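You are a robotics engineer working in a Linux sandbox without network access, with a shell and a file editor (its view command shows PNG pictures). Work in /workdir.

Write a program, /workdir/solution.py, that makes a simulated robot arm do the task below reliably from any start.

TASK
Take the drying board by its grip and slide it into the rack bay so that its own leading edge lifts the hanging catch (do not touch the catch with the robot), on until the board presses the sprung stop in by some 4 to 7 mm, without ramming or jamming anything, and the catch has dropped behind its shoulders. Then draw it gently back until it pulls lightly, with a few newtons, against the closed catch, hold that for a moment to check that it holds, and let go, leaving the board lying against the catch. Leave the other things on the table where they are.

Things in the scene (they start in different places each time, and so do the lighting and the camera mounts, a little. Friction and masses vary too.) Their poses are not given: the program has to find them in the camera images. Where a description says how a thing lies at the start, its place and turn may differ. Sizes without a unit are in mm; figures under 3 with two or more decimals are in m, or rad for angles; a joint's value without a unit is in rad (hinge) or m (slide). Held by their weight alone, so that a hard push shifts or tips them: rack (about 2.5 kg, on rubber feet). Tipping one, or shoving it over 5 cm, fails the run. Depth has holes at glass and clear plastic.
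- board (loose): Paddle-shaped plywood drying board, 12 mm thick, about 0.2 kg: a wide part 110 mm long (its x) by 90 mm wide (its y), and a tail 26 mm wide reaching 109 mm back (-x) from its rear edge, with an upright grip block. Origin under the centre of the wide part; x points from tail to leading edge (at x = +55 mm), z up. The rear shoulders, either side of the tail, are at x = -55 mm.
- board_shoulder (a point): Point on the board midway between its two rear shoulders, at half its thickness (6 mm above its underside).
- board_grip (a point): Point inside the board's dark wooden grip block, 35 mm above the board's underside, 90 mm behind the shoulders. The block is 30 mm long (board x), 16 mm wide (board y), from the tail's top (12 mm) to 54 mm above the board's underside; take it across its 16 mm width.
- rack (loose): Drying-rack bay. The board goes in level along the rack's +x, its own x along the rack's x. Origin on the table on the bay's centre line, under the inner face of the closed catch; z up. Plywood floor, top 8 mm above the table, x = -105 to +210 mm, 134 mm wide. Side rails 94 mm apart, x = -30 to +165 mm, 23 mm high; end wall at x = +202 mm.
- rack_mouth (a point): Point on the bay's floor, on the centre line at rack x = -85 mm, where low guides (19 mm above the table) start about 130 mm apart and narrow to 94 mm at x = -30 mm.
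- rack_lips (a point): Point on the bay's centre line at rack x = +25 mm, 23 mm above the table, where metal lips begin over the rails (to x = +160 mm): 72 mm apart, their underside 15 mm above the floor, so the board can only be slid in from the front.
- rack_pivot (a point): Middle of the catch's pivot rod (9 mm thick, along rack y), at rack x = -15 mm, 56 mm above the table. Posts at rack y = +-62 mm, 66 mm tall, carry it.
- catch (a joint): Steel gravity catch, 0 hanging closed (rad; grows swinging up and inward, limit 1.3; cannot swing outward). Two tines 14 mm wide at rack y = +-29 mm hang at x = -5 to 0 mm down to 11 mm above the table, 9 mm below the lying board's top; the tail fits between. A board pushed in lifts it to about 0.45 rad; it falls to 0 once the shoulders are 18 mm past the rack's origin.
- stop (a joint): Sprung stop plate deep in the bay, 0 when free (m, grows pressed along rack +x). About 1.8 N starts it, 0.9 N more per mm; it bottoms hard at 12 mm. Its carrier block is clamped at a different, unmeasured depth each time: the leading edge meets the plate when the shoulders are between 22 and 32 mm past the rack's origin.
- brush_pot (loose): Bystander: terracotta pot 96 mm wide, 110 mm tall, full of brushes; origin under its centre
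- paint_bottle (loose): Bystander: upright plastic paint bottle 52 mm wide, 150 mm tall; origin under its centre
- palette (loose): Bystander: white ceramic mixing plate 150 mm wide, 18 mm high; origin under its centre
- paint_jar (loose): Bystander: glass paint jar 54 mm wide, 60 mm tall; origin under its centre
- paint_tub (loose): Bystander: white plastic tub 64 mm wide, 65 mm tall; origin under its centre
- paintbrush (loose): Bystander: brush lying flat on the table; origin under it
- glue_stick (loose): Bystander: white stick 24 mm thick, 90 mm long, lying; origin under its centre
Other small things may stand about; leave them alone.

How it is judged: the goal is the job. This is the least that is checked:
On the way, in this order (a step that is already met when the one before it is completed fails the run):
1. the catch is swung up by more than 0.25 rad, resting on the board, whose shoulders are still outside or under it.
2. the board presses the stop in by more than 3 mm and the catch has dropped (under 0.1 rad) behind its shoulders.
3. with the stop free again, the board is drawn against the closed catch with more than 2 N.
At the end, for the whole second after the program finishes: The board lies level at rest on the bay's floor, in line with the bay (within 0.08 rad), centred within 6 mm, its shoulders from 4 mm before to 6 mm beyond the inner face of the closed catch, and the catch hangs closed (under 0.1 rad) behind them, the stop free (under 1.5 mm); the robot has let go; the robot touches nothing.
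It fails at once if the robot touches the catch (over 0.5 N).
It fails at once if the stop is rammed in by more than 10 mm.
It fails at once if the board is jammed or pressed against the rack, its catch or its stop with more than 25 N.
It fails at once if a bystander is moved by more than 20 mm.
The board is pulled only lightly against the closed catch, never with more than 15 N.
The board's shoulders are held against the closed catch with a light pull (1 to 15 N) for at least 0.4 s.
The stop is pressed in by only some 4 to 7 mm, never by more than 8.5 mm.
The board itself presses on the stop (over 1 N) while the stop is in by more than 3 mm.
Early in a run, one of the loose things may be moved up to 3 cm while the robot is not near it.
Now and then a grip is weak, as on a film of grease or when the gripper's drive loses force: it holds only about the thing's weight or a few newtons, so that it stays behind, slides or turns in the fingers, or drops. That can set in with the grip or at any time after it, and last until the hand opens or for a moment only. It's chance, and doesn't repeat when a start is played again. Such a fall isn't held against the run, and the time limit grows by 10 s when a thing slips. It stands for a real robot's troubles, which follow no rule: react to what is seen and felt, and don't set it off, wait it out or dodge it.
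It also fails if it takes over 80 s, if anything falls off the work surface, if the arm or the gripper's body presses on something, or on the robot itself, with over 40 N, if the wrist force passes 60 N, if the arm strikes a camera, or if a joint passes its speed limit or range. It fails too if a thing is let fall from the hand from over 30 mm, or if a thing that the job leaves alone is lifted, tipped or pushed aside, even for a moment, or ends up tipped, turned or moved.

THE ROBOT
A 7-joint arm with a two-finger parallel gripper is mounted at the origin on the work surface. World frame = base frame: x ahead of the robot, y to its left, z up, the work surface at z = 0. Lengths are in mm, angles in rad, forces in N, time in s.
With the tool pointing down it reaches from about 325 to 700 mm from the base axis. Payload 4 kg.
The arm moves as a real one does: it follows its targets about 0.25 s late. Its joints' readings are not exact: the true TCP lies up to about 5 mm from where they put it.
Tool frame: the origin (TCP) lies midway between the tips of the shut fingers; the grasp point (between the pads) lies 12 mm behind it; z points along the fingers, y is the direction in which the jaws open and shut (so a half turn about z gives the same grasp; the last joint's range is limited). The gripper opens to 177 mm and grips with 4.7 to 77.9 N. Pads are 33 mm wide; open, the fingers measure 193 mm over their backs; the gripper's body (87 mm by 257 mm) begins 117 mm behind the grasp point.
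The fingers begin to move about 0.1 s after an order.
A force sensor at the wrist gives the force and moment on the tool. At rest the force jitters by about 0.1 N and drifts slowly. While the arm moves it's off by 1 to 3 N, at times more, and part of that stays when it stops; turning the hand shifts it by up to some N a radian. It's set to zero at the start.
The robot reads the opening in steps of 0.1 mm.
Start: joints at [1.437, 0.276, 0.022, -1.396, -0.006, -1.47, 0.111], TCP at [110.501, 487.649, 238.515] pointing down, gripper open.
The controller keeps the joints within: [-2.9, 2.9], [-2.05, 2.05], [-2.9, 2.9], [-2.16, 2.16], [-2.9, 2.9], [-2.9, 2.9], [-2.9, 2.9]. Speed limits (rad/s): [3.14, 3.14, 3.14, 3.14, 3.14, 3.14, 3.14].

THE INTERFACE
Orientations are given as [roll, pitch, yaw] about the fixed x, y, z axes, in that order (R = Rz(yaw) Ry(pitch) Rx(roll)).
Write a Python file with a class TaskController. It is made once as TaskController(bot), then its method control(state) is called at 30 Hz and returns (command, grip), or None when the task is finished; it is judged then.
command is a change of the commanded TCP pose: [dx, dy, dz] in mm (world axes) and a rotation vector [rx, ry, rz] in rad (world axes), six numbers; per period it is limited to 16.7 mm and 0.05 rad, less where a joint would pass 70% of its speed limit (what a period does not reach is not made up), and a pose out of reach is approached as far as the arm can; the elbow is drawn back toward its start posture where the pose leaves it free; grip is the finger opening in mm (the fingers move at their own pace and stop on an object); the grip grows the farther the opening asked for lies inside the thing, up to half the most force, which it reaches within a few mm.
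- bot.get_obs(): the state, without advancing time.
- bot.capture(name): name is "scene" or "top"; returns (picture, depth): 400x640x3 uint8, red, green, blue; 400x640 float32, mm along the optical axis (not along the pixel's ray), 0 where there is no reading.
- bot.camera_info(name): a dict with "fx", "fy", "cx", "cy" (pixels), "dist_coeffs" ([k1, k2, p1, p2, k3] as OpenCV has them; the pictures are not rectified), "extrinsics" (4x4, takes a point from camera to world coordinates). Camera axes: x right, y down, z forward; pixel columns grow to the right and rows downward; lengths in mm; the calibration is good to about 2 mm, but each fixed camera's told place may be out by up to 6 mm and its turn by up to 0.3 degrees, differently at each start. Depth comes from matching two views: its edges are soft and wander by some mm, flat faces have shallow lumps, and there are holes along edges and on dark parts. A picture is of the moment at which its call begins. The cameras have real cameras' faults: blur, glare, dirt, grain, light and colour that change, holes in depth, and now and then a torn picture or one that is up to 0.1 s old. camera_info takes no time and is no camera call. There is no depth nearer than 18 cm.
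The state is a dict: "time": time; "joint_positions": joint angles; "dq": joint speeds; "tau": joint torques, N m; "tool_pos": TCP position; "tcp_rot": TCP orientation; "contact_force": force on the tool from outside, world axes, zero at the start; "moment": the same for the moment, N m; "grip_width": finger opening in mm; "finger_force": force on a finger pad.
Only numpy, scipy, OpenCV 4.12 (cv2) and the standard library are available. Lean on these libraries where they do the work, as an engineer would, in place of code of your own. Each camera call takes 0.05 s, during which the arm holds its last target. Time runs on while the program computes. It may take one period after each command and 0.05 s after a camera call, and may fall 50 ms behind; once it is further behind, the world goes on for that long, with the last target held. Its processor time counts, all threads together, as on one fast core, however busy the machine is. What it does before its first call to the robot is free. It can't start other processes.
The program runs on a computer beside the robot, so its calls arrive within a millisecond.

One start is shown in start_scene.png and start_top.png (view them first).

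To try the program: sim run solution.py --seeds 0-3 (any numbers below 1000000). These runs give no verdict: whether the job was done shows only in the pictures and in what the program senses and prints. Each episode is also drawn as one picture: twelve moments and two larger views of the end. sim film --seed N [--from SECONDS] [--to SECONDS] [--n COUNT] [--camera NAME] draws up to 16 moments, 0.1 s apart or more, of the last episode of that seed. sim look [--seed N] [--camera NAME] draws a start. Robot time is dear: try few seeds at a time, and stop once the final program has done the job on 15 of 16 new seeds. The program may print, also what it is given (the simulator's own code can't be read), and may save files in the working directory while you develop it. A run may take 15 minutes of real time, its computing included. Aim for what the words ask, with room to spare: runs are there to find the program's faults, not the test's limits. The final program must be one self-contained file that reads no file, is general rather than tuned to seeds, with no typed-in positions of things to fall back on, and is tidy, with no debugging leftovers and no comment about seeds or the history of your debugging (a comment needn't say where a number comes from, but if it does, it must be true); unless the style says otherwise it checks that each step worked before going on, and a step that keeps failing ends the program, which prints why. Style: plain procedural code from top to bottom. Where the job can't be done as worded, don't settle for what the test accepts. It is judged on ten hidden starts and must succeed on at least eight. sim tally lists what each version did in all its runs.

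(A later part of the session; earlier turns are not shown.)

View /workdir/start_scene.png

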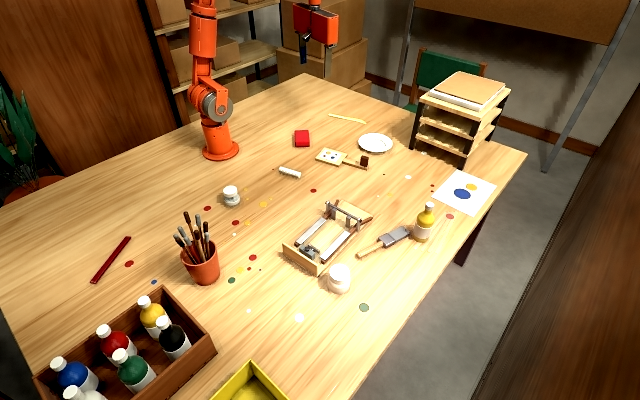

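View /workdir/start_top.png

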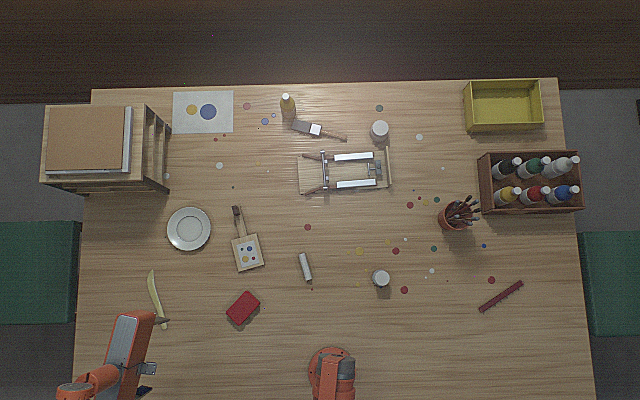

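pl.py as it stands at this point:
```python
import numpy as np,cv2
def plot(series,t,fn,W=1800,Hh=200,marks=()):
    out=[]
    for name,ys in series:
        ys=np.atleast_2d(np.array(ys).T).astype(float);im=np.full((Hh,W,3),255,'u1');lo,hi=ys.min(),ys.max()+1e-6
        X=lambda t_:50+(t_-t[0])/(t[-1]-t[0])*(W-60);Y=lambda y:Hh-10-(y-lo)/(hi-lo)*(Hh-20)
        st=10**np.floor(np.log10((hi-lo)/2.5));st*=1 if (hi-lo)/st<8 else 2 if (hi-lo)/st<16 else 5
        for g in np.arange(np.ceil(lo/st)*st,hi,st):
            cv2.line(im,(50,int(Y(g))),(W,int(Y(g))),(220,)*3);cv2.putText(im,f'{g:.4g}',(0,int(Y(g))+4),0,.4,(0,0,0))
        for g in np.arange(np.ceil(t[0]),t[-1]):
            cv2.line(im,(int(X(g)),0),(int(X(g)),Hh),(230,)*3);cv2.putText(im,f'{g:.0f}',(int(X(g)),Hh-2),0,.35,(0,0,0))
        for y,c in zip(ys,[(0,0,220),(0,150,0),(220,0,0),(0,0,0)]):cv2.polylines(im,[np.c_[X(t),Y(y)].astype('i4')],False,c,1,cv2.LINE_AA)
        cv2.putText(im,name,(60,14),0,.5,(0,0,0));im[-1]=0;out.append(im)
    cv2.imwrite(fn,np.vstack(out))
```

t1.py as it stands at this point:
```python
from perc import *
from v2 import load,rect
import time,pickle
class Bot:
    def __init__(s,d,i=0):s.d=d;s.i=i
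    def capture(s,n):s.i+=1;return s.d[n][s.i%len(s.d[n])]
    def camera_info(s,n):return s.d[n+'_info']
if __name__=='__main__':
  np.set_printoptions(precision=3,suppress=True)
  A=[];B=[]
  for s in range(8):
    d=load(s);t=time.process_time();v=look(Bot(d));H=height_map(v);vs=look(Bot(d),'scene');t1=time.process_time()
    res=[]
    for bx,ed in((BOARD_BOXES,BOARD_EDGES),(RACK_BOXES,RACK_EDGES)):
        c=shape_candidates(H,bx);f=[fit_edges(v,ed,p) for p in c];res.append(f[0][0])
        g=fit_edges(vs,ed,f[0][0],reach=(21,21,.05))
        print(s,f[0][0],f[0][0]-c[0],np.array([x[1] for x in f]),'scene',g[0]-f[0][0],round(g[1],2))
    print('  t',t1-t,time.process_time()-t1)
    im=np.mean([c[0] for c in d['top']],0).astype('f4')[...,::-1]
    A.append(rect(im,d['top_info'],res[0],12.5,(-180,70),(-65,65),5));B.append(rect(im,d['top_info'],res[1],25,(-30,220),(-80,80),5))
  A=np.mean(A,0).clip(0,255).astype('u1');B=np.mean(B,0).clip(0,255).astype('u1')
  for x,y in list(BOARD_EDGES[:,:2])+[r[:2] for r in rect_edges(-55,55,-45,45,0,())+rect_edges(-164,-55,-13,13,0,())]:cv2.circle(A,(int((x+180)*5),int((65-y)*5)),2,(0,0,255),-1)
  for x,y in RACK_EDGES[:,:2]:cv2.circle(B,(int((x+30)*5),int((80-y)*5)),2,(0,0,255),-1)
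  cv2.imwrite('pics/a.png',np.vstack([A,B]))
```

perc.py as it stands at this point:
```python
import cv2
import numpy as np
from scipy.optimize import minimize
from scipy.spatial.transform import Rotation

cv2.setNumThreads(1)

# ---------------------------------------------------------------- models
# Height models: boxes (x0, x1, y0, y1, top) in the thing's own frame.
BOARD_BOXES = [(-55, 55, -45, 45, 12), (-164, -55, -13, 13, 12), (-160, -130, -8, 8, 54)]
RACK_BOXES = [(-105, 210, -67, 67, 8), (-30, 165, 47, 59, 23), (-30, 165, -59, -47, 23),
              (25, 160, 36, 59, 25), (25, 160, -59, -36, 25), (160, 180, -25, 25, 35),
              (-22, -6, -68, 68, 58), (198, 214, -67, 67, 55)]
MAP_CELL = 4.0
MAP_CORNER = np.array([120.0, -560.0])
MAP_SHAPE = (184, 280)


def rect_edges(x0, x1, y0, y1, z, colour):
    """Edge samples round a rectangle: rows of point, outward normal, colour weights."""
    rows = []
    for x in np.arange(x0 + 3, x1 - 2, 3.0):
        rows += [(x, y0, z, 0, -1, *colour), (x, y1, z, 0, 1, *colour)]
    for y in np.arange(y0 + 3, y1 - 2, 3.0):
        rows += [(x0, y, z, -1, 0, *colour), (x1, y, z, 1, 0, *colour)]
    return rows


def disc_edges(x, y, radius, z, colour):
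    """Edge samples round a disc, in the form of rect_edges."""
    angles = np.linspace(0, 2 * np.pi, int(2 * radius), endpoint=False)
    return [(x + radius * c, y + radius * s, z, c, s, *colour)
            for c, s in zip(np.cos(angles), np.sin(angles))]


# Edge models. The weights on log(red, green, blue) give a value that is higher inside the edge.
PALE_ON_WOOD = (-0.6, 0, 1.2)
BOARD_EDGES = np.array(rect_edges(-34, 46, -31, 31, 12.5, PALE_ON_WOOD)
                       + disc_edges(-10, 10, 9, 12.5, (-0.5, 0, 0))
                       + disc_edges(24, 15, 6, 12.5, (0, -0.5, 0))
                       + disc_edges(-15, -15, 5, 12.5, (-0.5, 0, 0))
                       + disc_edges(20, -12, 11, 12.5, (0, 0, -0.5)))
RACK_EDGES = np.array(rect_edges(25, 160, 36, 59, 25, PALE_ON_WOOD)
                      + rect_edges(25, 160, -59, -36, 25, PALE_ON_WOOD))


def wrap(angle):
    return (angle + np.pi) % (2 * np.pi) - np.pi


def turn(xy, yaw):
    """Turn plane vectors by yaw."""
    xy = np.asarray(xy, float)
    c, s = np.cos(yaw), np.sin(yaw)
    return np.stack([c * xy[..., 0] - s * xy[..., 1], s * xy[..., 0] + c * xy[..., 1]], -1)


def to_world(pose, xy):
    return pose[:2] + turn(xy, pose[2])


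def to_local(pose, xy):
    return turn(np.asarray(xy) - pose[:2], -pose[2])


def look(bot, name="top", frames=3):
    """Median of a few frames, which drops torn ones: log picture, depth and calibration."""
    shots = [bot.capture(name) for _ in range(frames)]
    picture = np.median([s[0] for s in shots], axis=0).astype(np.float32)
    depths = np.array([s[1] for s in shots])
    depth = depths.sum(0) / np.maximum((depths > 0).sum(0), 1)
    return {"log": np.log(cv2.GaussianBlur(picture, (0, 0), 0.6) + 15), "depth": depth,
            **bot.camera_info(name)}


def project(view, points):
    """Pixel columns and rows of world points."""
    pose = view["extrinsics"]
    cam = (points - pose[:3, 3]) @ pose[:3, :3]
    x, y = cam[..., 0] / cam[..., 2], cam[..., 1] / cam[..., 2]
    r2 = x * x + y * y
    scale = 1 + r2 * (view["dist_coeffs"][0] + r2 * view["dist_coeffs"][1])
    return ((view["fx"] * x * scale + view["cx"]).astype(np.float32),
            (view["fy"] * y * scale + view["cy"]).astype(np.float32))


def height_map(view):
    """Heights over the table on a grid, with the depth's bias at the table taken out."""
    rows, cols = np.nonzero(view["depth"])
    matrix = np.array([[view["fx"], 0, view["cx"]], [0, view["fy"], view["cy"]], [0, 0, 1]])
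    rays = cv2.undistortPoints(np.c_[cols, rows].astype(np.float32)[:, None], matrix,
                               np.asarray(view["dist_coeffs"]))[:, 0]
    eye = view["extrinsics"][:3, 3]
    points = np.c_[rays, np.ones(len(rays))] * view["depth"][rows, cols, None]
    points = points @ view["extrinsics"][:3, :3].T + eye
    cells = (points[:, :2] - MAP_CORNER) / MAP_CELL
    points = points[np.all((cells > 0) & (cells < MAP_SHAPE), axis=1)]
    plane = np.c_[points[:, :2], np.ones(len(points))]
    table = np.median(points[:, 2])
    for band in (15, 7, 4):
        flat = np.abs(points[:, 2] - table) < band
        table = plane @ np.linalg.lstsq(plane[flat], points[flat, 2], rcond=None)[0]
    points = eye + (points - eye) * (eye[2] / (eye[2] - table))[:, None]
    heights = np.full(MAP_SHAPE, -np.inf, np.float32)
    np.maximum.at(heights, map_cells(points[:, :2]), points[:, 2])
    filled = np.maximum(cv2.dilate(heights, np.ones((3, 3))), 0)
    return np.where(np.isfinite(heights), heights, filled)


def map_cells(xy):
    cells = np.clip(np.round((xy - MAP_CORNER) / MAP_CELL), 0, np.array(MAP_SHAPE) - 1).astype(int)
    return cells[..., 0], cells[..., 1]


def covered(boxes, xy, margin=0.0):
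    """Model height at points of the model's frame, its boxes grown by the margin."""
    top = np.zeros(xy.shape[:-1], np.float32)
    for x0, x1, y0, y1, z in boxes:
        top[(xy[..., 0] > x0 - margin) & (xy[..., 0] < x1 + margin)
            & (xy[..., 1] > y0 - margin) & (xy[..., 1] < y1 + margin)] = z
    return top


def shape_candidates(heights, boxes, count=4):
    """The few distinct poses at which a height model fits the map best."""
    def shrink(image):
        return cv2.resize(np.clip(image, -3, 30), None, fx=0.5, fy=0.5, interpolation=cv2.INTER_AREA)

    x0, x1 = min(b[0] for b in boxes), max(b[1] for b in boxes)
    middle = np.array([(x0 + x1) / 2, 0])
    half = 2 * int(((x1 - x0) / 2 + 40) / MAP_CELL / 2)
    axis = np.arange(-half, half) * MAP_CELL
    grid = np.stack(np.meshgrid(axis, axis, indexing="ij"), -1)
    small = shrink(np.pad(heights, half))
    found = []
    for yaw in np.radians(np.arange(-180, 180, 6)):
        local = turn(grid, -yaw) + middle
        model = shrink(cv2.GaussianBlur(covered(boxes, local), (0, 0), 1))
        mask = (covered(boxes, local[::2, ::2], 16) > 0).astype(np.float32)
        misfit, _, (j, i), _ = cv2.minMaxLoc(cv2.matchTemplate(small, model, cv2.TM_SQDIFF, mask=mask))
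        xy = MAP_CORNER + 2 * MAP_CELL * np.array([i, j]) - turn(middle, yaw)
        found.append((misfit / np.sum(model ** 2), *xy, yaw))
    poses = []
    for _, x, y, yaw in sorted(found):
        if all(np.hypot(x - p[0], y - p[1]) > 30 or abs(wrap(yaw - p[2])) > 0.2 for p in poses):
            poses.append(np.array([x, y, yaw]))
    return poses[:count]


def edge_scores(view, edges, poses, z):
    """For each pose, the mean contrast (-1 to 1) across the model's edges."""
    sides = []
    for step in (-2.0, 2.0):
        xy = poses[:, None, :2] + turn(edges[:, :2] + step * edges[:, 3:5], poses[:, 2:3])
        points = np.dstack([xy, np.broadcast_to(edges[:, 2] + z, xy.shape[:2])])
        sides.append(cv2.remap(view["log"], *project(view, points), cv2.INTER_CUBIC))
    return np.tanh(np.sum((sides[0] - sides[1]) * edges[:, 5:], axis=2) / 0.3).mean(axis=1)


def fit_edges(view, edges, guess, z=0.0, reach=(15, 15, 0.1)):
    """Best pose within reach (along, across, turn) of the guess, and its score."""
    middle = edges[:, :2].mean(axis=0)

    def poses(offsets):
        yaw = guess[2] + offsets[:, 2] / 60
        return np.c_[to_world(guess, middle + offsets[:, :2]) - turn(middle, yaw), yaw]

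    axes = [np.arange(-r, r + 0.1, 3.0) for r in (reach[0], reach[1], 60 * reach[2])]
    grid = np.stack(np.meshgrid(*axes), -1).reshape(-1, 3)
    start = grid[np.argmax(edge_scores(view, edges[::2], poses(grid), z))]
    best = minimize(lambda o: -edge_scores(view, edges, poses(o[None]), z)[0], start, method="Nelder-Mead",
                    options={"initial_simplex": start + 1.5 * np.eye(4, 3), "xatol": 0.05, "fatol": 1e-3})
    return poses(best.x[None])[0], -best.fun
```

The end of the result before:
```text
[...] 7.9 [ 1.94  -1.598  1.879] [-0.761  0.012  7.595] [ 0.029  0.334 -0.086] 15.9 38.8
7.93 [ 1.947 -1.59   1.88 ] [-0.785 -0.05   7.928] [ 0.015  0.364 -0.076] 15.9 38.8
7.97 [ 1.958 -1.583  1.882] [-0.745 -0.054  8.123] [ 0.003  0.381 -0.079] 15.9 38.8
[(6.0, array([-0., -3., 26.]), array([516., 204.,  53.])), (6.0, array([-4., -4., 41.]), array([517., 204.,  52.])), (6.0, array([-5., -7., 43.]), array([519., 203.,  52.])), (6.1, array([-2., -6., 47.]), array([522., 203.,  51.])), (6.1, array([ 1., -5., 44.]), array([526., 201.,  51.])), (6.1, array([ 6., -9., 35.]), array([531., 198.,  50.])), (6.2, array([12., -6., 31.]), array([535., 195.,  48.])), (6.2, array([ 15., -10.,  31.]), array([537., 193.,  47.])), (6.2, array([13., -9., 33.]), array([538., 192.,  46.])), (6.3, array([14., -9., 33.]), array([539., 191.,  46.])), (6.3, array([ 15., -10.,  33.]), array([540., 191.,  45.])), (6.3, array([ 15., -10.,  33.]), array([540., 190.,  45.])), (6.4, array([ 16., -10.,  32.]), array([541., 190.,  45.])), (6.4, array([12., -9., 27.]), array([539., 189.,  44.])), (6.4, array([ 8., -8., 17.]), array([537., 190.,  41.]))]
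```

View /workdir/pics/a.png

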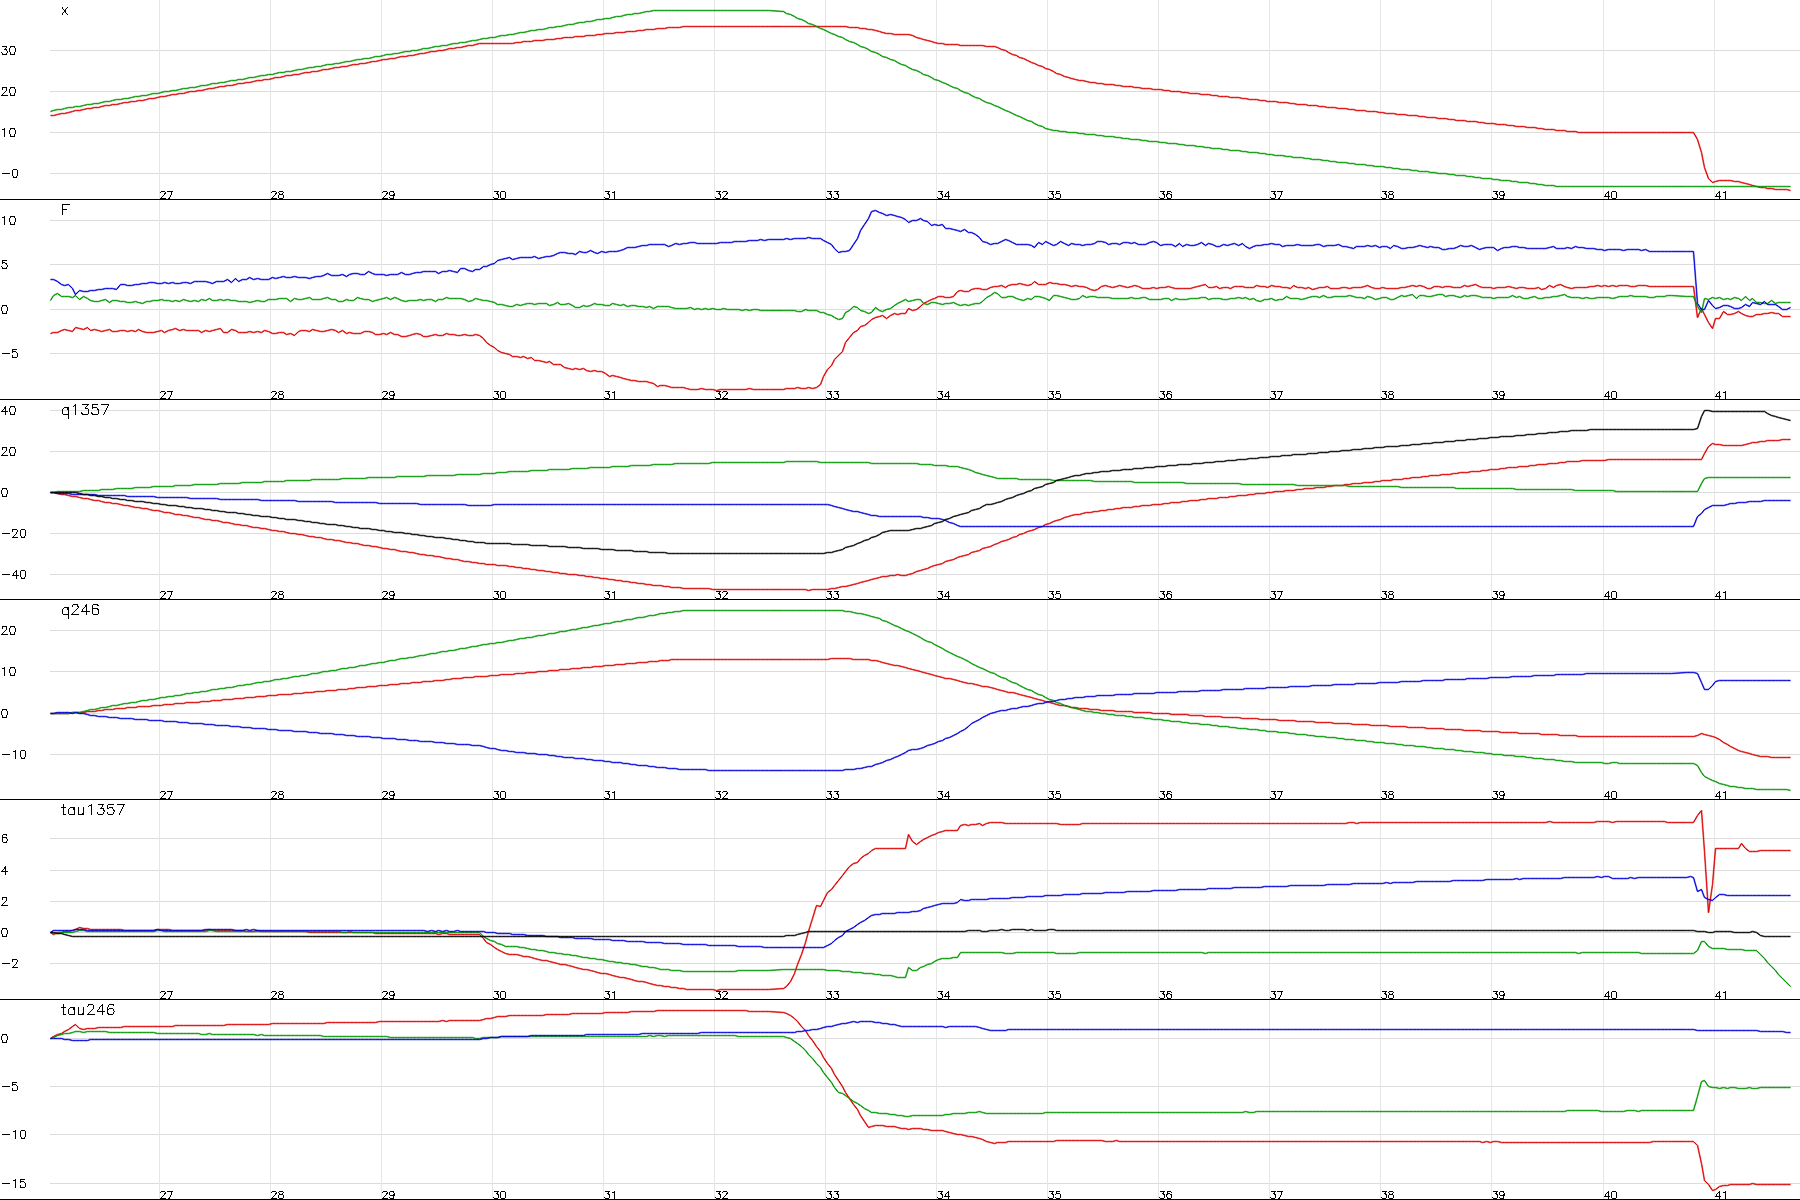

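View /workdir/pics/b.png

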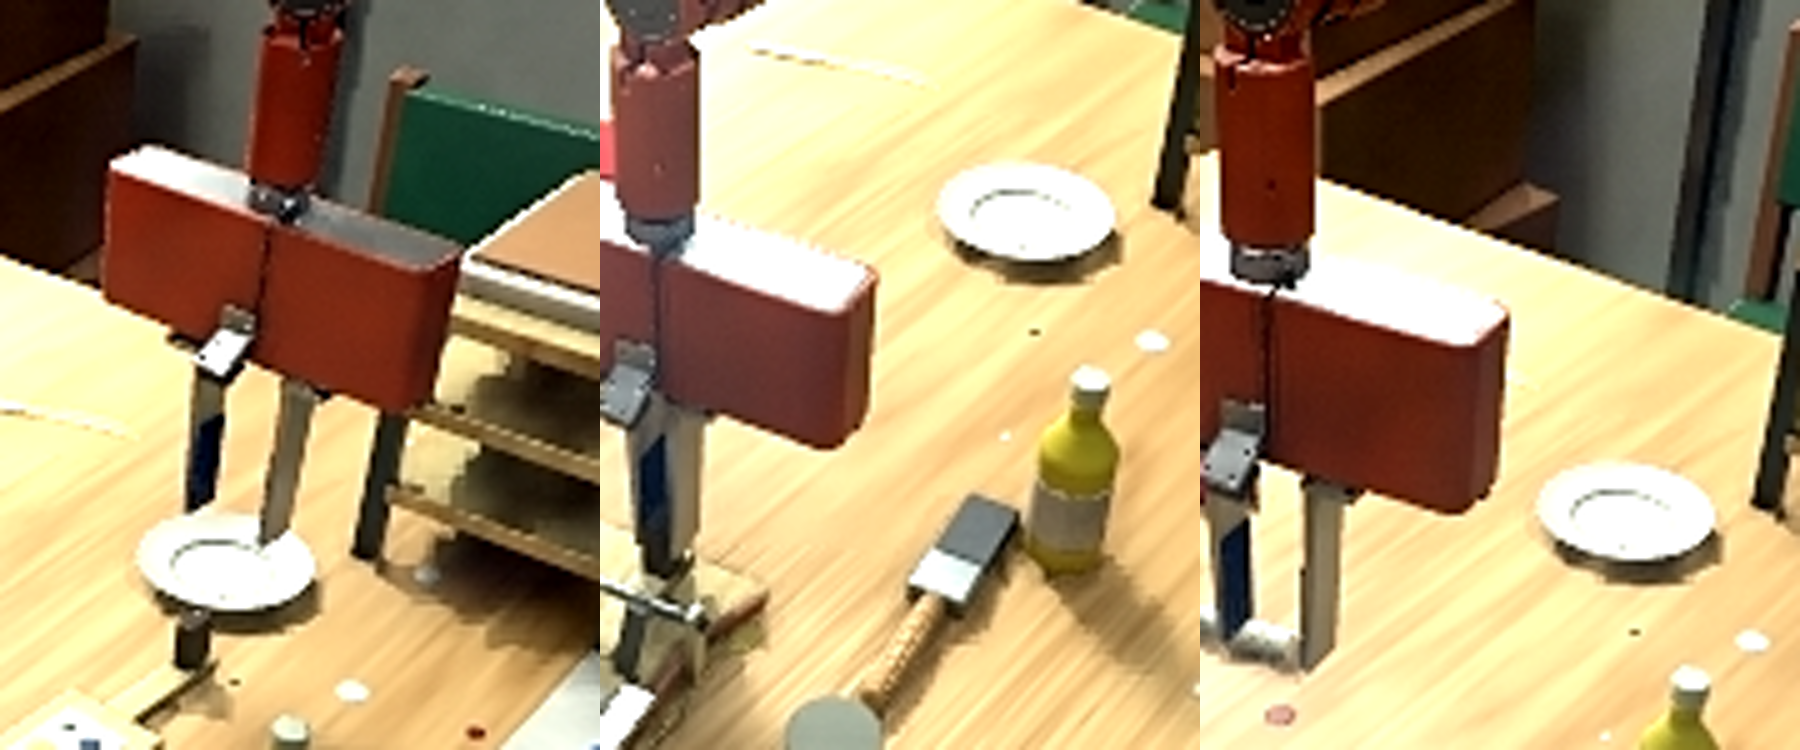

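```bash
cd /workdir; cat > t4.py <<'E'
from pl import *;from perc import *;import pickle
from t1 import Bot,load
np.set_printoptions(precision=3,suppress=True,linewidth=200)
L,P,r=pickle.load(open('log_361.pkl','rb'));L=[l for l in L if l[2]['time']<16 and not 5.8<l[2]['time']<6.7]
t=np.array([l[2]['time'] for l in L]);g=lambda k:np.array([l[2][k] for l in L])
yaw=g('tcp_rot')[:,2];S=[('yaw',yaw)]
for k in('contact_force','moment'):
    F=g(k);z=F[:,0]+1j*F[:,1];a=np.exp(1j*(yaw-yaw[0]))-1;b=(a.conj()@z)/(a.conj()@a);res=(z-a*b)*np.exp(-1j*yaw);print(b)
    S+=[(k,F),('res',np.c_[res.real,res.imag])]
plot(S,t,'pics/a.png')
v=look(Bot(load(0)));H=height_map(v);print(H[100:170,250:].max(),H[120:,160:200].max())
E
python3 t4.py
```

View /workdir/pics/a.png

```text
(0.7737596989571734+3.8927479359895805j)
(0.13925157681695635-0.02544241725062736j)
243.59364 151.56003
```

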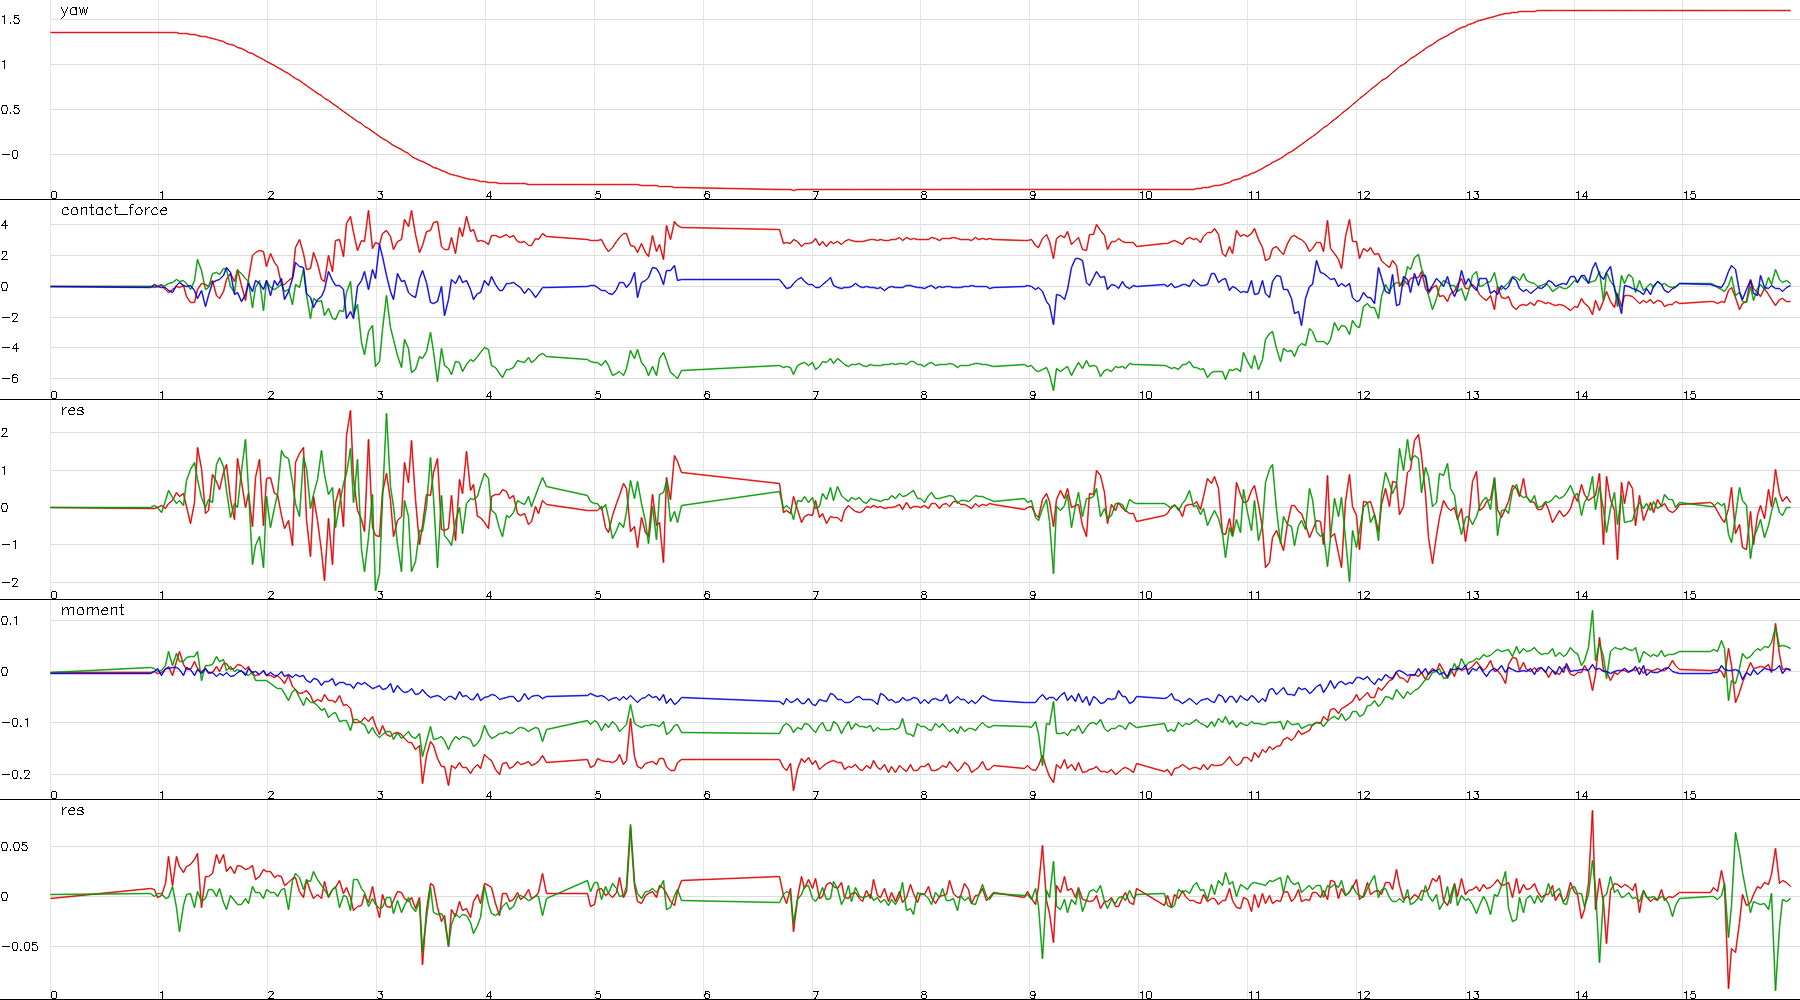

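```bash
cd /workdir; python3 - <<'E'
p=open('perc.py').read()
body=p[p.index('def rect_edges'):]
body=body.replace('''def wrap(angle):''','''def wrap(angle):''')
body=body.replace('''def look(bot, name="top", frames=3):
    """Median of a few frames, which drops torn ones: log picture, depth and calibration."""
    shots = [bot.capture(name) for _ in range(frames)]''','''# ------------------------------------------------------------------ seeing

def look(bot):
    """A view from the top camera. The median of three pictures drops a torn one."""
    shots = [bot.capture("top") for _ in range(3)]''').replace('bot.camera_info(name)','bot.camera_info("top")')
body=body.replace('''(0 - 0''','')
body=body.replace('''    return np.where(np.isfinite(heights), heights, filled)''','''    return np.where(np.isfinite(heights), heights, filled)''')
head='''"""Slide the drying board into the rack bay, press the stop, and draw it back against the catch.

The top camera finds the board and the rack: roughly by their shape in the depth image, then
finely by their edges in the picture. The held board is sighted against the rack in one
picture, so the camera's own error cancels. Everything inside the bay is done by feel.
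After a slip or a jam the robot lets go, looks again and takes a fresh grip.

Lengths are in mm, forces in N, moments in N m. A pose is (x, y, yaw).
"""
from collections import deque
from types import SimpleNamespace

import cv2
import numpy as np
from scipy.optimize import minimize

RATE = 30                 # control periods a second
ATTEMPTS = 4

NOSE = 55                 # leading edge, in board x; the shoulders are as far behind the origin
GRIP_X = -148             # where the fingers go, in board x: a little back, away from the catch
GRIP_Z = 30               # fingertips above the board's underside
BOARD_WEIGHT = 2.0
FLOOR = 8                 # the bay's floor above the table
TRAVEL_Z = 230            # fingertips on the way between places
HOVER_Z = 175             # fingertips above the grip, still over the tallest bystander
OPENING = 56
WRIST_RANGE = 2.55        # the part of the last joint's range that is planned with

# Places of the board's shoulders along the rack's x.
ARRIVE_X = -172           # leading edge over the wide part of the mouth
SET_DOWN_X = -158
RESEAT_X = -96            # the floor carries the board by itself, the lips are still ahead
FEEL_X = 9                # from here on the stop is felt for
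DEEPEST_X = 41

STOP_PRELOAD = 1.8
STOP_RATE = 0.9           # N per mm
PULL = 4.0

MIN_SCORE = 0.45          # least edge contrast that counts as seeing a thing
MAP_CELL = 4.0
MAP_CORNER = np.array([120.0, -560.0])
MAP_SHAPE = (184, 280)

# Height models: boxes (x0, x1, y0, y1, top) in the thing's own frame, later ones on top.
BOARD_BOXES = [(-55, 55, -45, 45, 12), (-164, -55, -13, 13, 12), (-160, -130, -8, 8, 54)]
RACK_BOXES = [(-105, 210, -67, 67, 8), (-30, 165, 47, 59, 23), (-30, 165, -59, -47, 23),
              (25, 160, 36, 59, 25), (25, 160, -59, -36, 25), (160, 180, -25, 25, 35),
              (-22, -6, -68, 68, 66), (198, 214, -67, 67, 55)]


class Trouble(Exception):
    """A step did not work."""


# ------------------------------------------------------------------ geometry

'''
tail='''

def locate(view, edges, guess, z=0.0, reach=(15, 15, 0.1), least=MIN_SCORE):
    """The thing's pose near the guess, or None if it can't be made out there."""
    pose, score = fit_edges(view, edges, guess, z, reach)
    return pose if score >= least else None


def survey(bot):
    """Find the rack and the board, be it on the table or in the bay."""
    view = look(bot)
    heights = height_map(view)
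    rack, rack_score = max((fit_edges(view, RACK_EDGES, guess)
                            for guess in shape_candidates(heights, RACK_BOXES)), key=lambda fit: fit[1])
    fits = [fit_edges(view, BOARD_EDGES, guess) for guess in shape_candidates(heights, BOARD_BOXES)]
    fits.append(fit_edges(view, BOARD_EDGES, in_line(rack, -85), FLOOR, reach=(120, 12, 0.1)))
    board, score = max(fits, key=lambda fit: fit[1])
    if rack_score < MIN_SCORE:
        raise Trouble("the rack is not to be seen")
    if score < MIN_SCORE:
        raise Trouble("the board is not to be seen")
    return SimpleNamespace(rack=rack, board=board, score=score, heights=heights)


def in_line(rack, x):
    """Pose of the board on the bay's centre line with its shoulders at x."""
    return np.r_[to_world(rack, (x + NOSE, 0)), rack[2]]


def in_rack(rack, board):
    """Shoulders' x, the wide part's y and the board's yaw, in the rack's frame."""
    x, y = to_local(rack, board[:2])
    return x - NOSE, y, wrap(board[2] - rack[2])


def lies_in_bay(scene, least_x):
    x, y, yaw = in_rack(scene.rack, scene.board)
    return least_x < x < DEEPEST_X and abs(y) < 15 and abs(yaw) < 0.2


# ------------------------------------------------------------------ moving and feeling
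# A hand pose is (x, y, z, heading), the heading being that of the board it holds or goes for.
# Functions that take time are generators: they yield one command a period.

def new_hand(bot):
    state = bot.get_obs()
    return SimpleNamespace(
        bot=bot, state=state,
        pose=np.r_[state["tool_pos"], state["tcp_rot"][2]],     # as commanded
        flip=0.0,                                               # tool yaw less heading
        grip=state["grip_width"],
        felt=deque(maxlen=RATE),                                # recent wrenches, world axes
        side_error=np.zeros(2))                                 # robot less camera, across the bay


def tick(hand, pose=None):
    """Command a hand pose (by default the last one) for one period."""
    pose = hand.pose if pose is None else np.array(pose, float)
    change, hand.pose = pose - hand.pose, pose
    yield np.r_[change[:3], 0, 0, change[3]], hand.grip
    hand.state = hand.bot.get_obs()
    hand.felt.append(np.r_[hand.state["contact_force"], hand.state["moment"]])


def wait(hand, seconds):
    for _ in range(round(seconds * RATE)):
        yield from tick(hand)


def wrench(hand, count=3, ago=0):
    """Median force and moment of a few periods: x along the heading, y across, z up."""
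    median = np.median(list(hand.felt)[-count - ago:len(hand.felt) - ago], axis=0)
    return np.r_[turn(median[:2], -hand.pose[3]), median[2], turn(median[3:5], -hand.pose[3]), median[5]]


def halt(hand):
    """Take the lagging arm's target back to where the arm is."""
    target = hand.state["tool_pos"].copy()
    while np.linalg.norm(target - hand.pose[:3]) > 0.1:
        gap = target - hand.pose[:3]
        yield from tick(hand, hand.pose + np.r_[gap * min(1, 12 / np.linalg.norm(gap)), 0])


def ease(distance, angle, speed, turn_rate=1.2):
    """Shares of the way, one a period, for a smooth move with the given top speeds."""
    seconds = max(np.pi / 2 * distance / speed, np.pi / 2 * abs(angle) / turn_rate, 0.4)
    return 0.5 - 0.5 * np.cos(np.linspace(0, np.pi, int(seconds * RATE) + 1)[1:])


def follow(hand, path, limit, check=None):
    """Follow hand poses and let the arm catch up. Stops if the force changes by over the limit."""
    start, heading = wrench(hand, 5), hand.pose[3]
    for pose in [*path, *[path[-1]] * (RATE // 2)]:
        yield from tick(hand, pose)
        turned = hand.pose[3] - heading
        force = wrench(hand)
        change = np.r_[turn(force[:2], turned), force[2]] - start[:3]
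        if np.linalg.norm(change) > limit + 6 * abs(turned):    # turning shifts the sensor's zero
            raise Trouble("ran into something")
        if check:
            check(hand)
    if np.linalg.norm(hand.state["tool_pos"] - hand.pose[:3]) > 10:
        hand.pose[:3] = hand.state["tool_pos"]
        raise Trouble("a place is out of reach")


def move(hand, pose, speed, limit=15, check=None):
    change = np.asarray(pose) - hand.pose
    shares = ease(np.linalg.norm(change[:3]), change[3], speed)
    yield from follow(hand, hand.pose + shares[:, None] * change, limit, check)


def move_to_height(hand, z, speed, limit=15, check=None):
    yield from move(hand, np.r_[hand.pose[:2], z, hand.pose[3]], speed, limit, check)


def check_grip(hand):
    if not 13 < hand.state["grip_width"] < 20:
        raise Trouble("the grip block is not squarely between the fingers")
    if hand.state["finger_force"] < 10:
        raise Trouble("the grip is weak")


def check_carried(hand):
    """The carried board's weight bears on the wrist as a moment, which jumps if it slips."""
    check_grip(hand)
    if abs(wrench(hand, 5)[4] - wrench(hand, 5, ago=9)[4]) > 0.13:
        raise Trouble("the board slipped in the fingers")


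# ------------------------------------------------------------------ taking and carrying

def choose_grasp(hand, scene):
    """Of the half-turn grasps that keep the last joint in range to the end, take the nearest."""
    to_rack = wrap(scene.rack[2] - scene.board[2])
    places = [(to_world(scene.board, (GRIP_X, 0)), 0.0),
              (to_world(in_line(scene.rack, ARRIVE_X), (GRIP_X, 0)), to_rack),
              (to_world(in_line(scene.rack, DEEPEST_X), (GRIP_X, 0)), to_rack)]
    tool_yaw = hand.pose[3] + hand.flip

    def cost(flip):
        yaw = scene.board[2] + flip
        joint = max(abs(np.arctan2(xy[1], xy[0]) - yaw - turned) for xy, turned in places)
        return max(joint, WRIST_RANGE), abs(yaw - tool_yaw)

    hand.flip = min(np.pi * np.arange(-3, 4), key=cost)
    hand.pose[3] = tool_yaw - hand.flip


def stand_aside(hand, board, heading):
    """Go to the left of the board, where the arm hides neither it nor the rack."""
    ends = to_world(board, [(GRIP_X, 0), (NOSE, 0)])
    bearing = np.arctan2(ends[:, 1], ends[:, 0]).max() + 0.35
    yield from move(hand, np.r_[turn((480, 0), bearing), TRAVEL_Z, heading], 400)


def take_board(hand, scene, z):
    """Grip the board that lies at height z. Returns the empty hand's wrench."""
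    def above_grip(height):
        return np.r_[to_world(scene.board, (GRIP_X, 0)) + hand.side_error, height, scene.board[2]]

    choose_grasp(hand, scene)
    hand.grip = OPENING
    yield from move(hand, above_grip(HOVER_Z), 350)
    seen = locate(look(hand.bot), BOARD_EDGES, scene.board, z, (33, 33, 0.2), least=0.85 * scene.score)
    if seen is not None:                                        # the arm may hide the board here
        scene.board = seen
    yield from move(hand, above_grip(z + 66), 200, limit=8)
    yield from move(hand, above_grip(z + GRIP_Z), 45, limit=5)
    yield from wait(hand, 0.2)
    empty = wrench(hand, 6)
    while hand.grip > 0:
        hand.grip = max(hand.grip - 3, 0)
        yield from tick(hand)
    yield from wait(hand, 0.2)
    check_grip(hand)
    return empty


def obstacle_map(first_heights, scene):
    """Heights of everything but the board and the arm, which stood elsewhere in the first map."""
    heights = np.minimum(scene.heights, cv2.dilate(first_heights, np.ones((17, 17))))
    cells = MAP_CORNER + MAP_CELL * np.moveaxis(np.indices(MAP_SHAPE), 0, -1)
    heights[covered(BOARD_BOXES, to_local(scene.board, cells), 16) > 0] = 0
    return np.maximum(heights, covered(RACK_BOXES, to_local(scene.rack, cells)))


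def plan_carry(start, goal, heights):
    """Path (x, y, heading) between hand poses, and the height of what the board passes over.

    The board may turn about any of several points along it; the lowest way within reach wins.
    """
    outline = np.stack(np.meshgrid(np.arange(-190, 80, 4.0), np.arange(-68, 70, 4.0)), -1)
    outline = outline[covered(BOARD_BOXES, outline, 20) > 0] - (GRIP_X, 0)
    angle = goal[2] - start[2]
    reach = max(700, np.linalg.norm(start[:2]), np.linalg.norm(goal[:2])) + 1
    plans = []
    for lever in (100, 50, 150, 0):
        ends = [to_world(pose, (lever, 0)) for pose in (start, goal)]
        shares = ease(np.linalg.norm(ends[1] - ends[0]), angle, 160, turn_rate=1.0)[:, None]
        headings = start[2] + angle * shares
        xy = ends[0] + shares * (ends[1] - ends[0]) - turn((lever, 0), headings[:, 0])
        radii = np.linalg.norm(xy, axis=1)
        top = heights[map_cells(xy[:, None] + turn(outline, headings))].max()
        plans.append((radii.max() > reach or radii.min() < 325, max(top, 22), np.c_[xy, headings]))
    _, top, path = min(plans, key=lambda plan: plan[:2])
    return path, top


def carry_to_mouth(hand, scene, first_heights, empty):
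    """Lift the board just clear of what is in the way and bring it over the rack's mouth."""
    seen = locate(look(hand.bot), RACK_EDGES, scene.rack, reach=(33, 33, 0.2), least=0.75)
    if seen is not None:
        scene.rack = seen
    heights = obstacle_map(first_heights, scene)
    arrival = in_line(scene.rack, ARRIVE_X)
    goal = np.r_[to_world(arrival, (GRIP_X, 0)), hand.pose[3] + wrap(arrival[2] - hand.pose[3])]
    if lies_in_bay(scene, ARRIVE_X):                            # draw it out from under the catch's rod
        yield from move(hand, np.r_[goal[:2], hand.pose[2] + 2, hand.pose[3]], 40, 8, check_grip)
    path, top = plan_carry(hand.pose[[0, 1, 3]], goal, heights)
    z = GRIP_Z + top + 14
    yield from move_to_height(hand, z, 100, check=check_grip)
    if wrench(hand, 6)[4] - empty[4] < 0.12:
        raise Trouble("the board did not come up level")
    yield from wait(hand, 0.2)
    yield from follow(hand, np.insert(path, 2, z, axis=1), 7, check_carried)
    if top > 30:
        yield from move_to_height(hand, GRIP_Z + 36, 80, 6, check_grip)


# ------------------------------------------------------------------ in the bay
# A bay holds: frame, in which the TCP's place reads as that of the board's shoulders in the
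# rack; z, the TCP's sliding height; free, the wrench of the board hanging free.

def bay_frame(hand, scene):
    x, y, _ = in_rack(scene.rack, scene.board)
    return np.r_[hand.state["tool_pos"][:2] - turn((x, y), scene.rack[2]), scene.rack[2]]


def shoulders(hand, bay):
    return to_local(bay.frame, hand.state["tool_pos"][:2])[0]


def set_down_in_mouth(hand, scene):
    """Sight the held board against the rack, centre it and lower it onto the floor.

    Returns the bay, and whether the board sits in the fingers as it should.
    """
    yield from wait(hand, 0.2)
    view = look(hand.bot)
    rack = locate(view, RACK_EDGES, scene.rack)
    board = locate(view, BOARD_EDGES, in_line(scene.rack, ARRIVE_X), hand.pose[2] - GRIP_Z, (30, 18, 0.1))
    if rack is None or board is None:
        raise Trouble("the board is not seen over the rack's mouth")
    scene.rack, scene.board = rack, board
    x, y, yaw = in_rack(rack, board)
    if abs(yaw) > 0.06:
        raise Trouble("the board is not in line with the bay")
    hand_x, hand_y = to_local(rack, hand.state["tool_pos"][:2])
    hand.side_error = turn((0, hand_y - y), rack[2])
    bay = SimpleNamespace(frame=bay_frame(hand, scene), z=GRIP_Z + FLOOR, free=wrench(hand, 8))

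    heading = hand.pose[3] + wrap(rack[2] - hand.pose[3])
    yield from move(hand, np.r_[to_world(bay.frame, (SET_DOWN_X, 0)), bay.z + 4.5, heading], 50, 8, check_grip)
    while hand.pose[2] > bay.z - 4 and wrench(hand)[4] > bay.free[4] - 0.12:
        yield from tick(hand, hand.pose - (0, 0, 3 / RATE, 0))
    touch = hand.state["tool_pos"][2]
    level = abs(touch - bay.z) < 3
    if level:
        bay.z = touch + 0.6
    yield from move_to_height(hand, bay.z, 20, 10, check_grip)
    return bay, level and abs(x - hand_x + NOSE + GRIP_X) < 12


def creep(hand, bay, speed):
    """One period along the bay, giving way to the rails, floor and lips. Returns the push."""
    force = (wrench(hand) - bay.free)[:3]
    excess = force - np.clip(force, -1.0, 1.0)
    x, y = to_local(bay.frame, hand.pose[:2])
    y = np.clip(y + 1.5 * excess[1] / RATE, -8, 8)
    z = np.clip(hand.pose[2] + 0.8 * excess[2] / RATE, bay.z - 1.5, bay.z + 2.5)
    yield from tick(hand, np.r_[to_world(bay.frame, (x + speed / RATE, y)), z, hand.pose[3]])
    check_grip(hand)
    if np.linalg.norm(force) > 16:
        raise Trouble("the board jams")
    return bay.free[0] - wrench(hand)[0]


def slide_to(hand, bay, x):
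    """Slide the board, forward or back, until its shoulders are at x."""
    speed = 0.0
    while abs(gap := x - to_local(bay.frame, hand.pose[:2])[0]) > 0.2:
        speed = min(speed + 3, 30, 4 + 3 * abs(gap))
        push = yield from creep(hand, bay, np.sign(gap) * speed)
        if push * np.sign(gap) > 6:
            raise Trouble("the board is blocked")


def press_stop(hand, bay):
    """Press the stop in by about 5.5 mm, judged both by the travel and by the spring's force."""
    trail = []                                                  # (x, push) while sliding free
    contact = None
    by_travel = by_force = 0.0
    while min(by_travel, by_force) < 4.9 and max(by_travel, by_force) < 6.4:
        push = yield from creep(hand, bay, 4)
        x = shoulders(hand, bay)
        if x > DEEPEST_X:
            raise Trouble("the stop was not reached")
        if contact is None:
            trail.append((x, push))
            before = [p for at, p in trail if x - 5 < at < x - 1]
            drag = np.median(before) if before else push
            if push > 6:
                raise Trouble("the board is blocked")
            if push - drag > 0.7 * STOP_PRELOAD:
                contact = x
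        elif push - drag < 0.3 * STOP_PRELOAD:                  # only a passing bump
            contact, by_travel, by_force = None, 0.0, 0.0
        else:
            by_travel, by_force = x - contact, (push - drag - STOP_PRELOAD) / STOP_RATE
    yield from wait(hand, 0.5)
    by_travel = shoulders(hand, bay) - contact
    by_force = (bay.free[0] - wrench(hand, 6)[0] - drag - STOP_PRELOAD) / STOP_RATE
    print(f"stop pressed in {by_travel:.1f} mm by travel, {by_force:.1f} mm by force")
    if min(by_travel, by_force) < 4:
        raise Trouble("the stop was not pressed in far enough")


def pull_on_catch(hand, bay):
    """Draw the board back until it pulls lightly on the catch, and check that the catch holds."""
    start = min(shoulders(hand, bay) - 2, 17)
    drags = []
    pull = 0.0
    while pull < PULL:
        x = shoulders(hand, bay)
        if x < -8:
            raise Trouble("the catch does not hold the board")
        resistance = -(yield from creep(hand, bay, -10 if x > 7 else -3))
        if start - 4 < x < start:
            drags.append(resistance)
        pull = resistance - np.clip(np.median(drags) if drags else 0.0, -2, 3)
    yield from wait(hand, 0.4)
    held_at, offset = shoulders(hand, bay), resistance - pull
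    yield from wait(hand, 0.8)
    check_grip(hand)
    pull = wrench(hand, 10)[0] - bay.free[0] - offset
    print(f"catch pulled with {pull:.1f} N, shoulders at {held_at:.1f} mm")
    if pull < 2.5 or abs(shoulders(hand, bay) - held_at) > 1:
        raise Trouble("the pull on the catch did not hold")


# ------------------------------------------------------------------ the job

def let_go(hand):
    """Open the fingers, rise, and stand aside for a clear view."""
    hand.grip = OPENING
    yield from wait(hand, 0.6)
    board = np.r_[hand.pose[:2] - turn((GRIP_X, 0), hand.pose[3]), hand.pose[3]]
    yield from move_to_height(hand, HOVER_Z, 250, limit=30)
    yield from stand_aside(hand, board, hand.pose[3])


def make_safe(hand, bay):
    """After trouble: stop, and put the board down or ease it off whatever it presses on."""
    yield from halt(hand)
    yield from wait(hand, 0.2)
    if hand.grip > 0 or hand.state["grip_width"] < 10:
        return
    try:
        if bay is None:
            yield from move_to_height(hand, GRIP_Z, 40, limit=9)
        elif bay.free[0] - wrench(hand)[0] > 3:
            yield from move(hand, hand.pose - np.r_[turn((5, 0), hand.pose[3]), 0, 0], 15)
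    except Trouble:
        yield from halt(hand)


def job(bot):
    """The whole task. Each round starts from where the board is seen to lie."""
    scene = survey(bot)
    first_heights = scene.heights
    hand = new_hand(bot)
    yield from wait(hand, 0.2)
    choose_grasp(hand, scene)
    hand.grip = OPENING
    yield from stand_aside(hand, scene.board, scene.board[2])
    scene = survey(bot)

    pressed = False
    for _ in range(ATTEMPTS):
        bay, pulled = None, False
        try:
            if lies_in_bay(scene, RESEAT_X - 20):
                empty = yield from take_board(hand, scene, FLOOR)
                bay = SimpleNamespace(frame=bay_frame(hand, scene), z=hand.pose[2] + 0.6,
                                      free=empty - (0, 0, BOARD_WEIGHT, 0, 0, 0))
                yield from move_to_height(hand, bay.z, 20)
            else:
                empty = yield from take_board(hand, scene, 0.0)
                yield from carry_to_mouth(hand, scene, first_heights, empty)
                bay, seated = yield from set_down_in_mouth(hand, scene)
                if not seated:
                    yield from slide_to(hand, bay, RESEAT_X)
                    yield from wait(hand, 0.5)
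                    raise Trouble("the board sits badly in the fingers")
            if not pressed:
                yield from slide_to(hand, bay, FEEL_X)
                yield from press_stop(hand, bay)
                pressed = True
            yield from pull_on_catch(hand, bay)
            pulled = True
        except Trouble as trouble:
            print(f"{hand.state['time']:.1f} s: {trouble}; letting go to look again")
            yield from make_safe(hand, bay)
        yield from let_go(hand)

        scene = survey(bot)
        x, y, yaw = in_rack(scene.rack, scene.board)
        if pulled and -3 < x < 4 and abs(y) < 5 and abs(yaw) < 0.07:
            print(f"done: shoulders {x:.1f} mm from the catch, {y:.1f} mm off centre, turned {yaw:.3f} rad")
            return
        pressed = pressed and lies_in_bay(scene, -3)
    raise Trouble(f"the board is not latched after {ATTEMPTS} attempts")


class TaskController:
    def __init__(self, bot):
        self.steps = job(bot)

    def control(self, state):
        try:
            return next(self.steps, None)
        except Trouble as trouble:
            print(f"giving up: {trouble}")
            return None
'''
open('solution.py','w').write(head+body.rstrip('\n')+'\n'+tail)
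E
cat > mk.py <<'E'
import sys
src=open('solution.py').read()
src+='''

import pickle as _pk, os as _os
_TC=TaskController
_FAULT=%r
class TaskController(_TC):
    def __init__(s,bot):
        super().__init__(bot);s.log=[];s.bot=bot;s.tag=None;s.t0=0;s.pics={};s.weak=None;s.used=False
    def control(s,st):
        c=super().control(st)
        g=s.steps;names=[];loc=None
        while g is not None and g.gi_frame is not None:
            names.append(g.gi_code.co_name);loc=loc or g.gi_frame.f_locals;g=g.gi_yieldfrom
        tag=names[1] if len(names)>1 else 'end'
        if tag!=s.tag: s.tag=tag;s.t0=st['time'];s.line=getattr(s,'line','')+f" {tag}@{st['time']:.1f}"
        if loc and 'hand' in loc:
            b=loc.get('bay');s.log.append((tag,loc['hand'].pose.copy(),st,None if b is None else (b.frame.copy(),b.z,b.free.copy())))
            s.key=getattr(s,'key',None) or int(loc['scene'].rack[0]*10)
        if _FAULT and c is not None:
            ftag,dt,dur,w=_FAULT
            if not s.used and tag==ftag and st['time']-s.t0>dt: s.used=True;s.weak=st['time']+dur;print('FAULT',st['time'])
            if s.weak and (c[1]>20 or st['time']>s.weak): s.weak=None
            if s.weak: c=(c[0],w)
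        if c is None:
            print(s.line);k=getattr(s,'key',0);print('log',k);_pk.dump(s.log,open(f'/workdir/logs/{k}.pkl','wb'))
        return c
''' % (eval(sys.argv[1]) if len(sys.argv)>1 else None,)
open('dbg.py','w').write(src)
E
mkdir -p logs; python3 mk.py; sim run dbg.py --seeds 0-3
```

```text
seed 0: ran (47.99 s, 2.83 s of it while the program computed)
  peaks (forces smoothed over 0.04 s; joint_speed as a share of its limit): {'wrist_N': 7.67, 'joint_speed': 0.32}
  printed:
    stop pressed in 5.6 mm by travel, 5.3 mm by force
    catch pulled with 5.7 N, shoulders at 0.4 mm
    giving up: the board is not to be seen
     wait@0.0 stand_aside@0.9 take_board@3.6 carry_to_mouth@11.2 set_down_in_mouth@16.3 slide_to@21.6 press_stop@27.6 pull_on_catch@35.1 let_go@42.3 end@45.7
    log 6410
seed 1: ran (27.96 s, 1.99 s of it while the program computed)
  peaks (forces smoothed over 0.04 s; joint_speed as a share of its limit): {'wrist_N': 10.44, 'joint_speed': 0.67}
  printed:
    20.4 s: a place is out of reach; letting go to look again
    giving up: a place is out of reach
     wait@0.0 stand_aside@1.0 take_board@2.4 carry_to_mouth@9.8 make_safe@20.4 let_go@24.7 end@26.7
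    log 5917
seed 2: ran (55.26 s, 4.19 s of it while the program computed)
  peaks (forces smoothed over 0.04 s; joint_speed as a share of its limit): {'wrist_N': 9.66, 'joint_speed': 0.51}
  printed:
    22.3 s: the board sits badly in the fingers; letting go to look again
    stop pressed in 5.8 mm by travel, 5.4 mm by force
    catch pulled with 5.7 N, shoulders at 0.2 mm
    done: shoulders 1.8 mm from the catch, 0.7 mm off centre, turned -0.017 rad
     wait@0.0 stand_aside@1.0 take_board@2.8 carry_to_mouth@10.2 set_down_in_mouth@14.6 slide_to@19.3 wait@21.8 make_safe@22.3 let_go@22.6 take_board@25.7 move_to_height@32.4 slide_to@33.3 press_stop@37.3 pull_on_catch@43.1 let_go@49.5 end@52.6
    log 5320
seed 3: ran (32.16 s, 3.51 s of it while the program computed)
  peaks (forces smoothed over 0.04 s; joint_speed as a share of its limit): {'wrist_N': 9.88, 'joint_speed': 0.67}
  printed:
    21.6 s: a place is out of reach; letting go to look again
    giving up: the rack is not to be seen
     wait@0.0 stand_aside@1.5 take_board@3.7 carry_to_mouth@10.6 make_safe@21.6 let_go@26.1 end@29.8
    log 4884
seed 0 drawn, picture: /workdir/pics/film_14_0.png
seed 1 drawn, picture: /workdir/pics/film_14_1.png
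seed 2 drawn, picture: /workdir/pics/film_14_2.png
seed 3 drawn, picture: /workdir/pics/film_14_3.png
4 run
```

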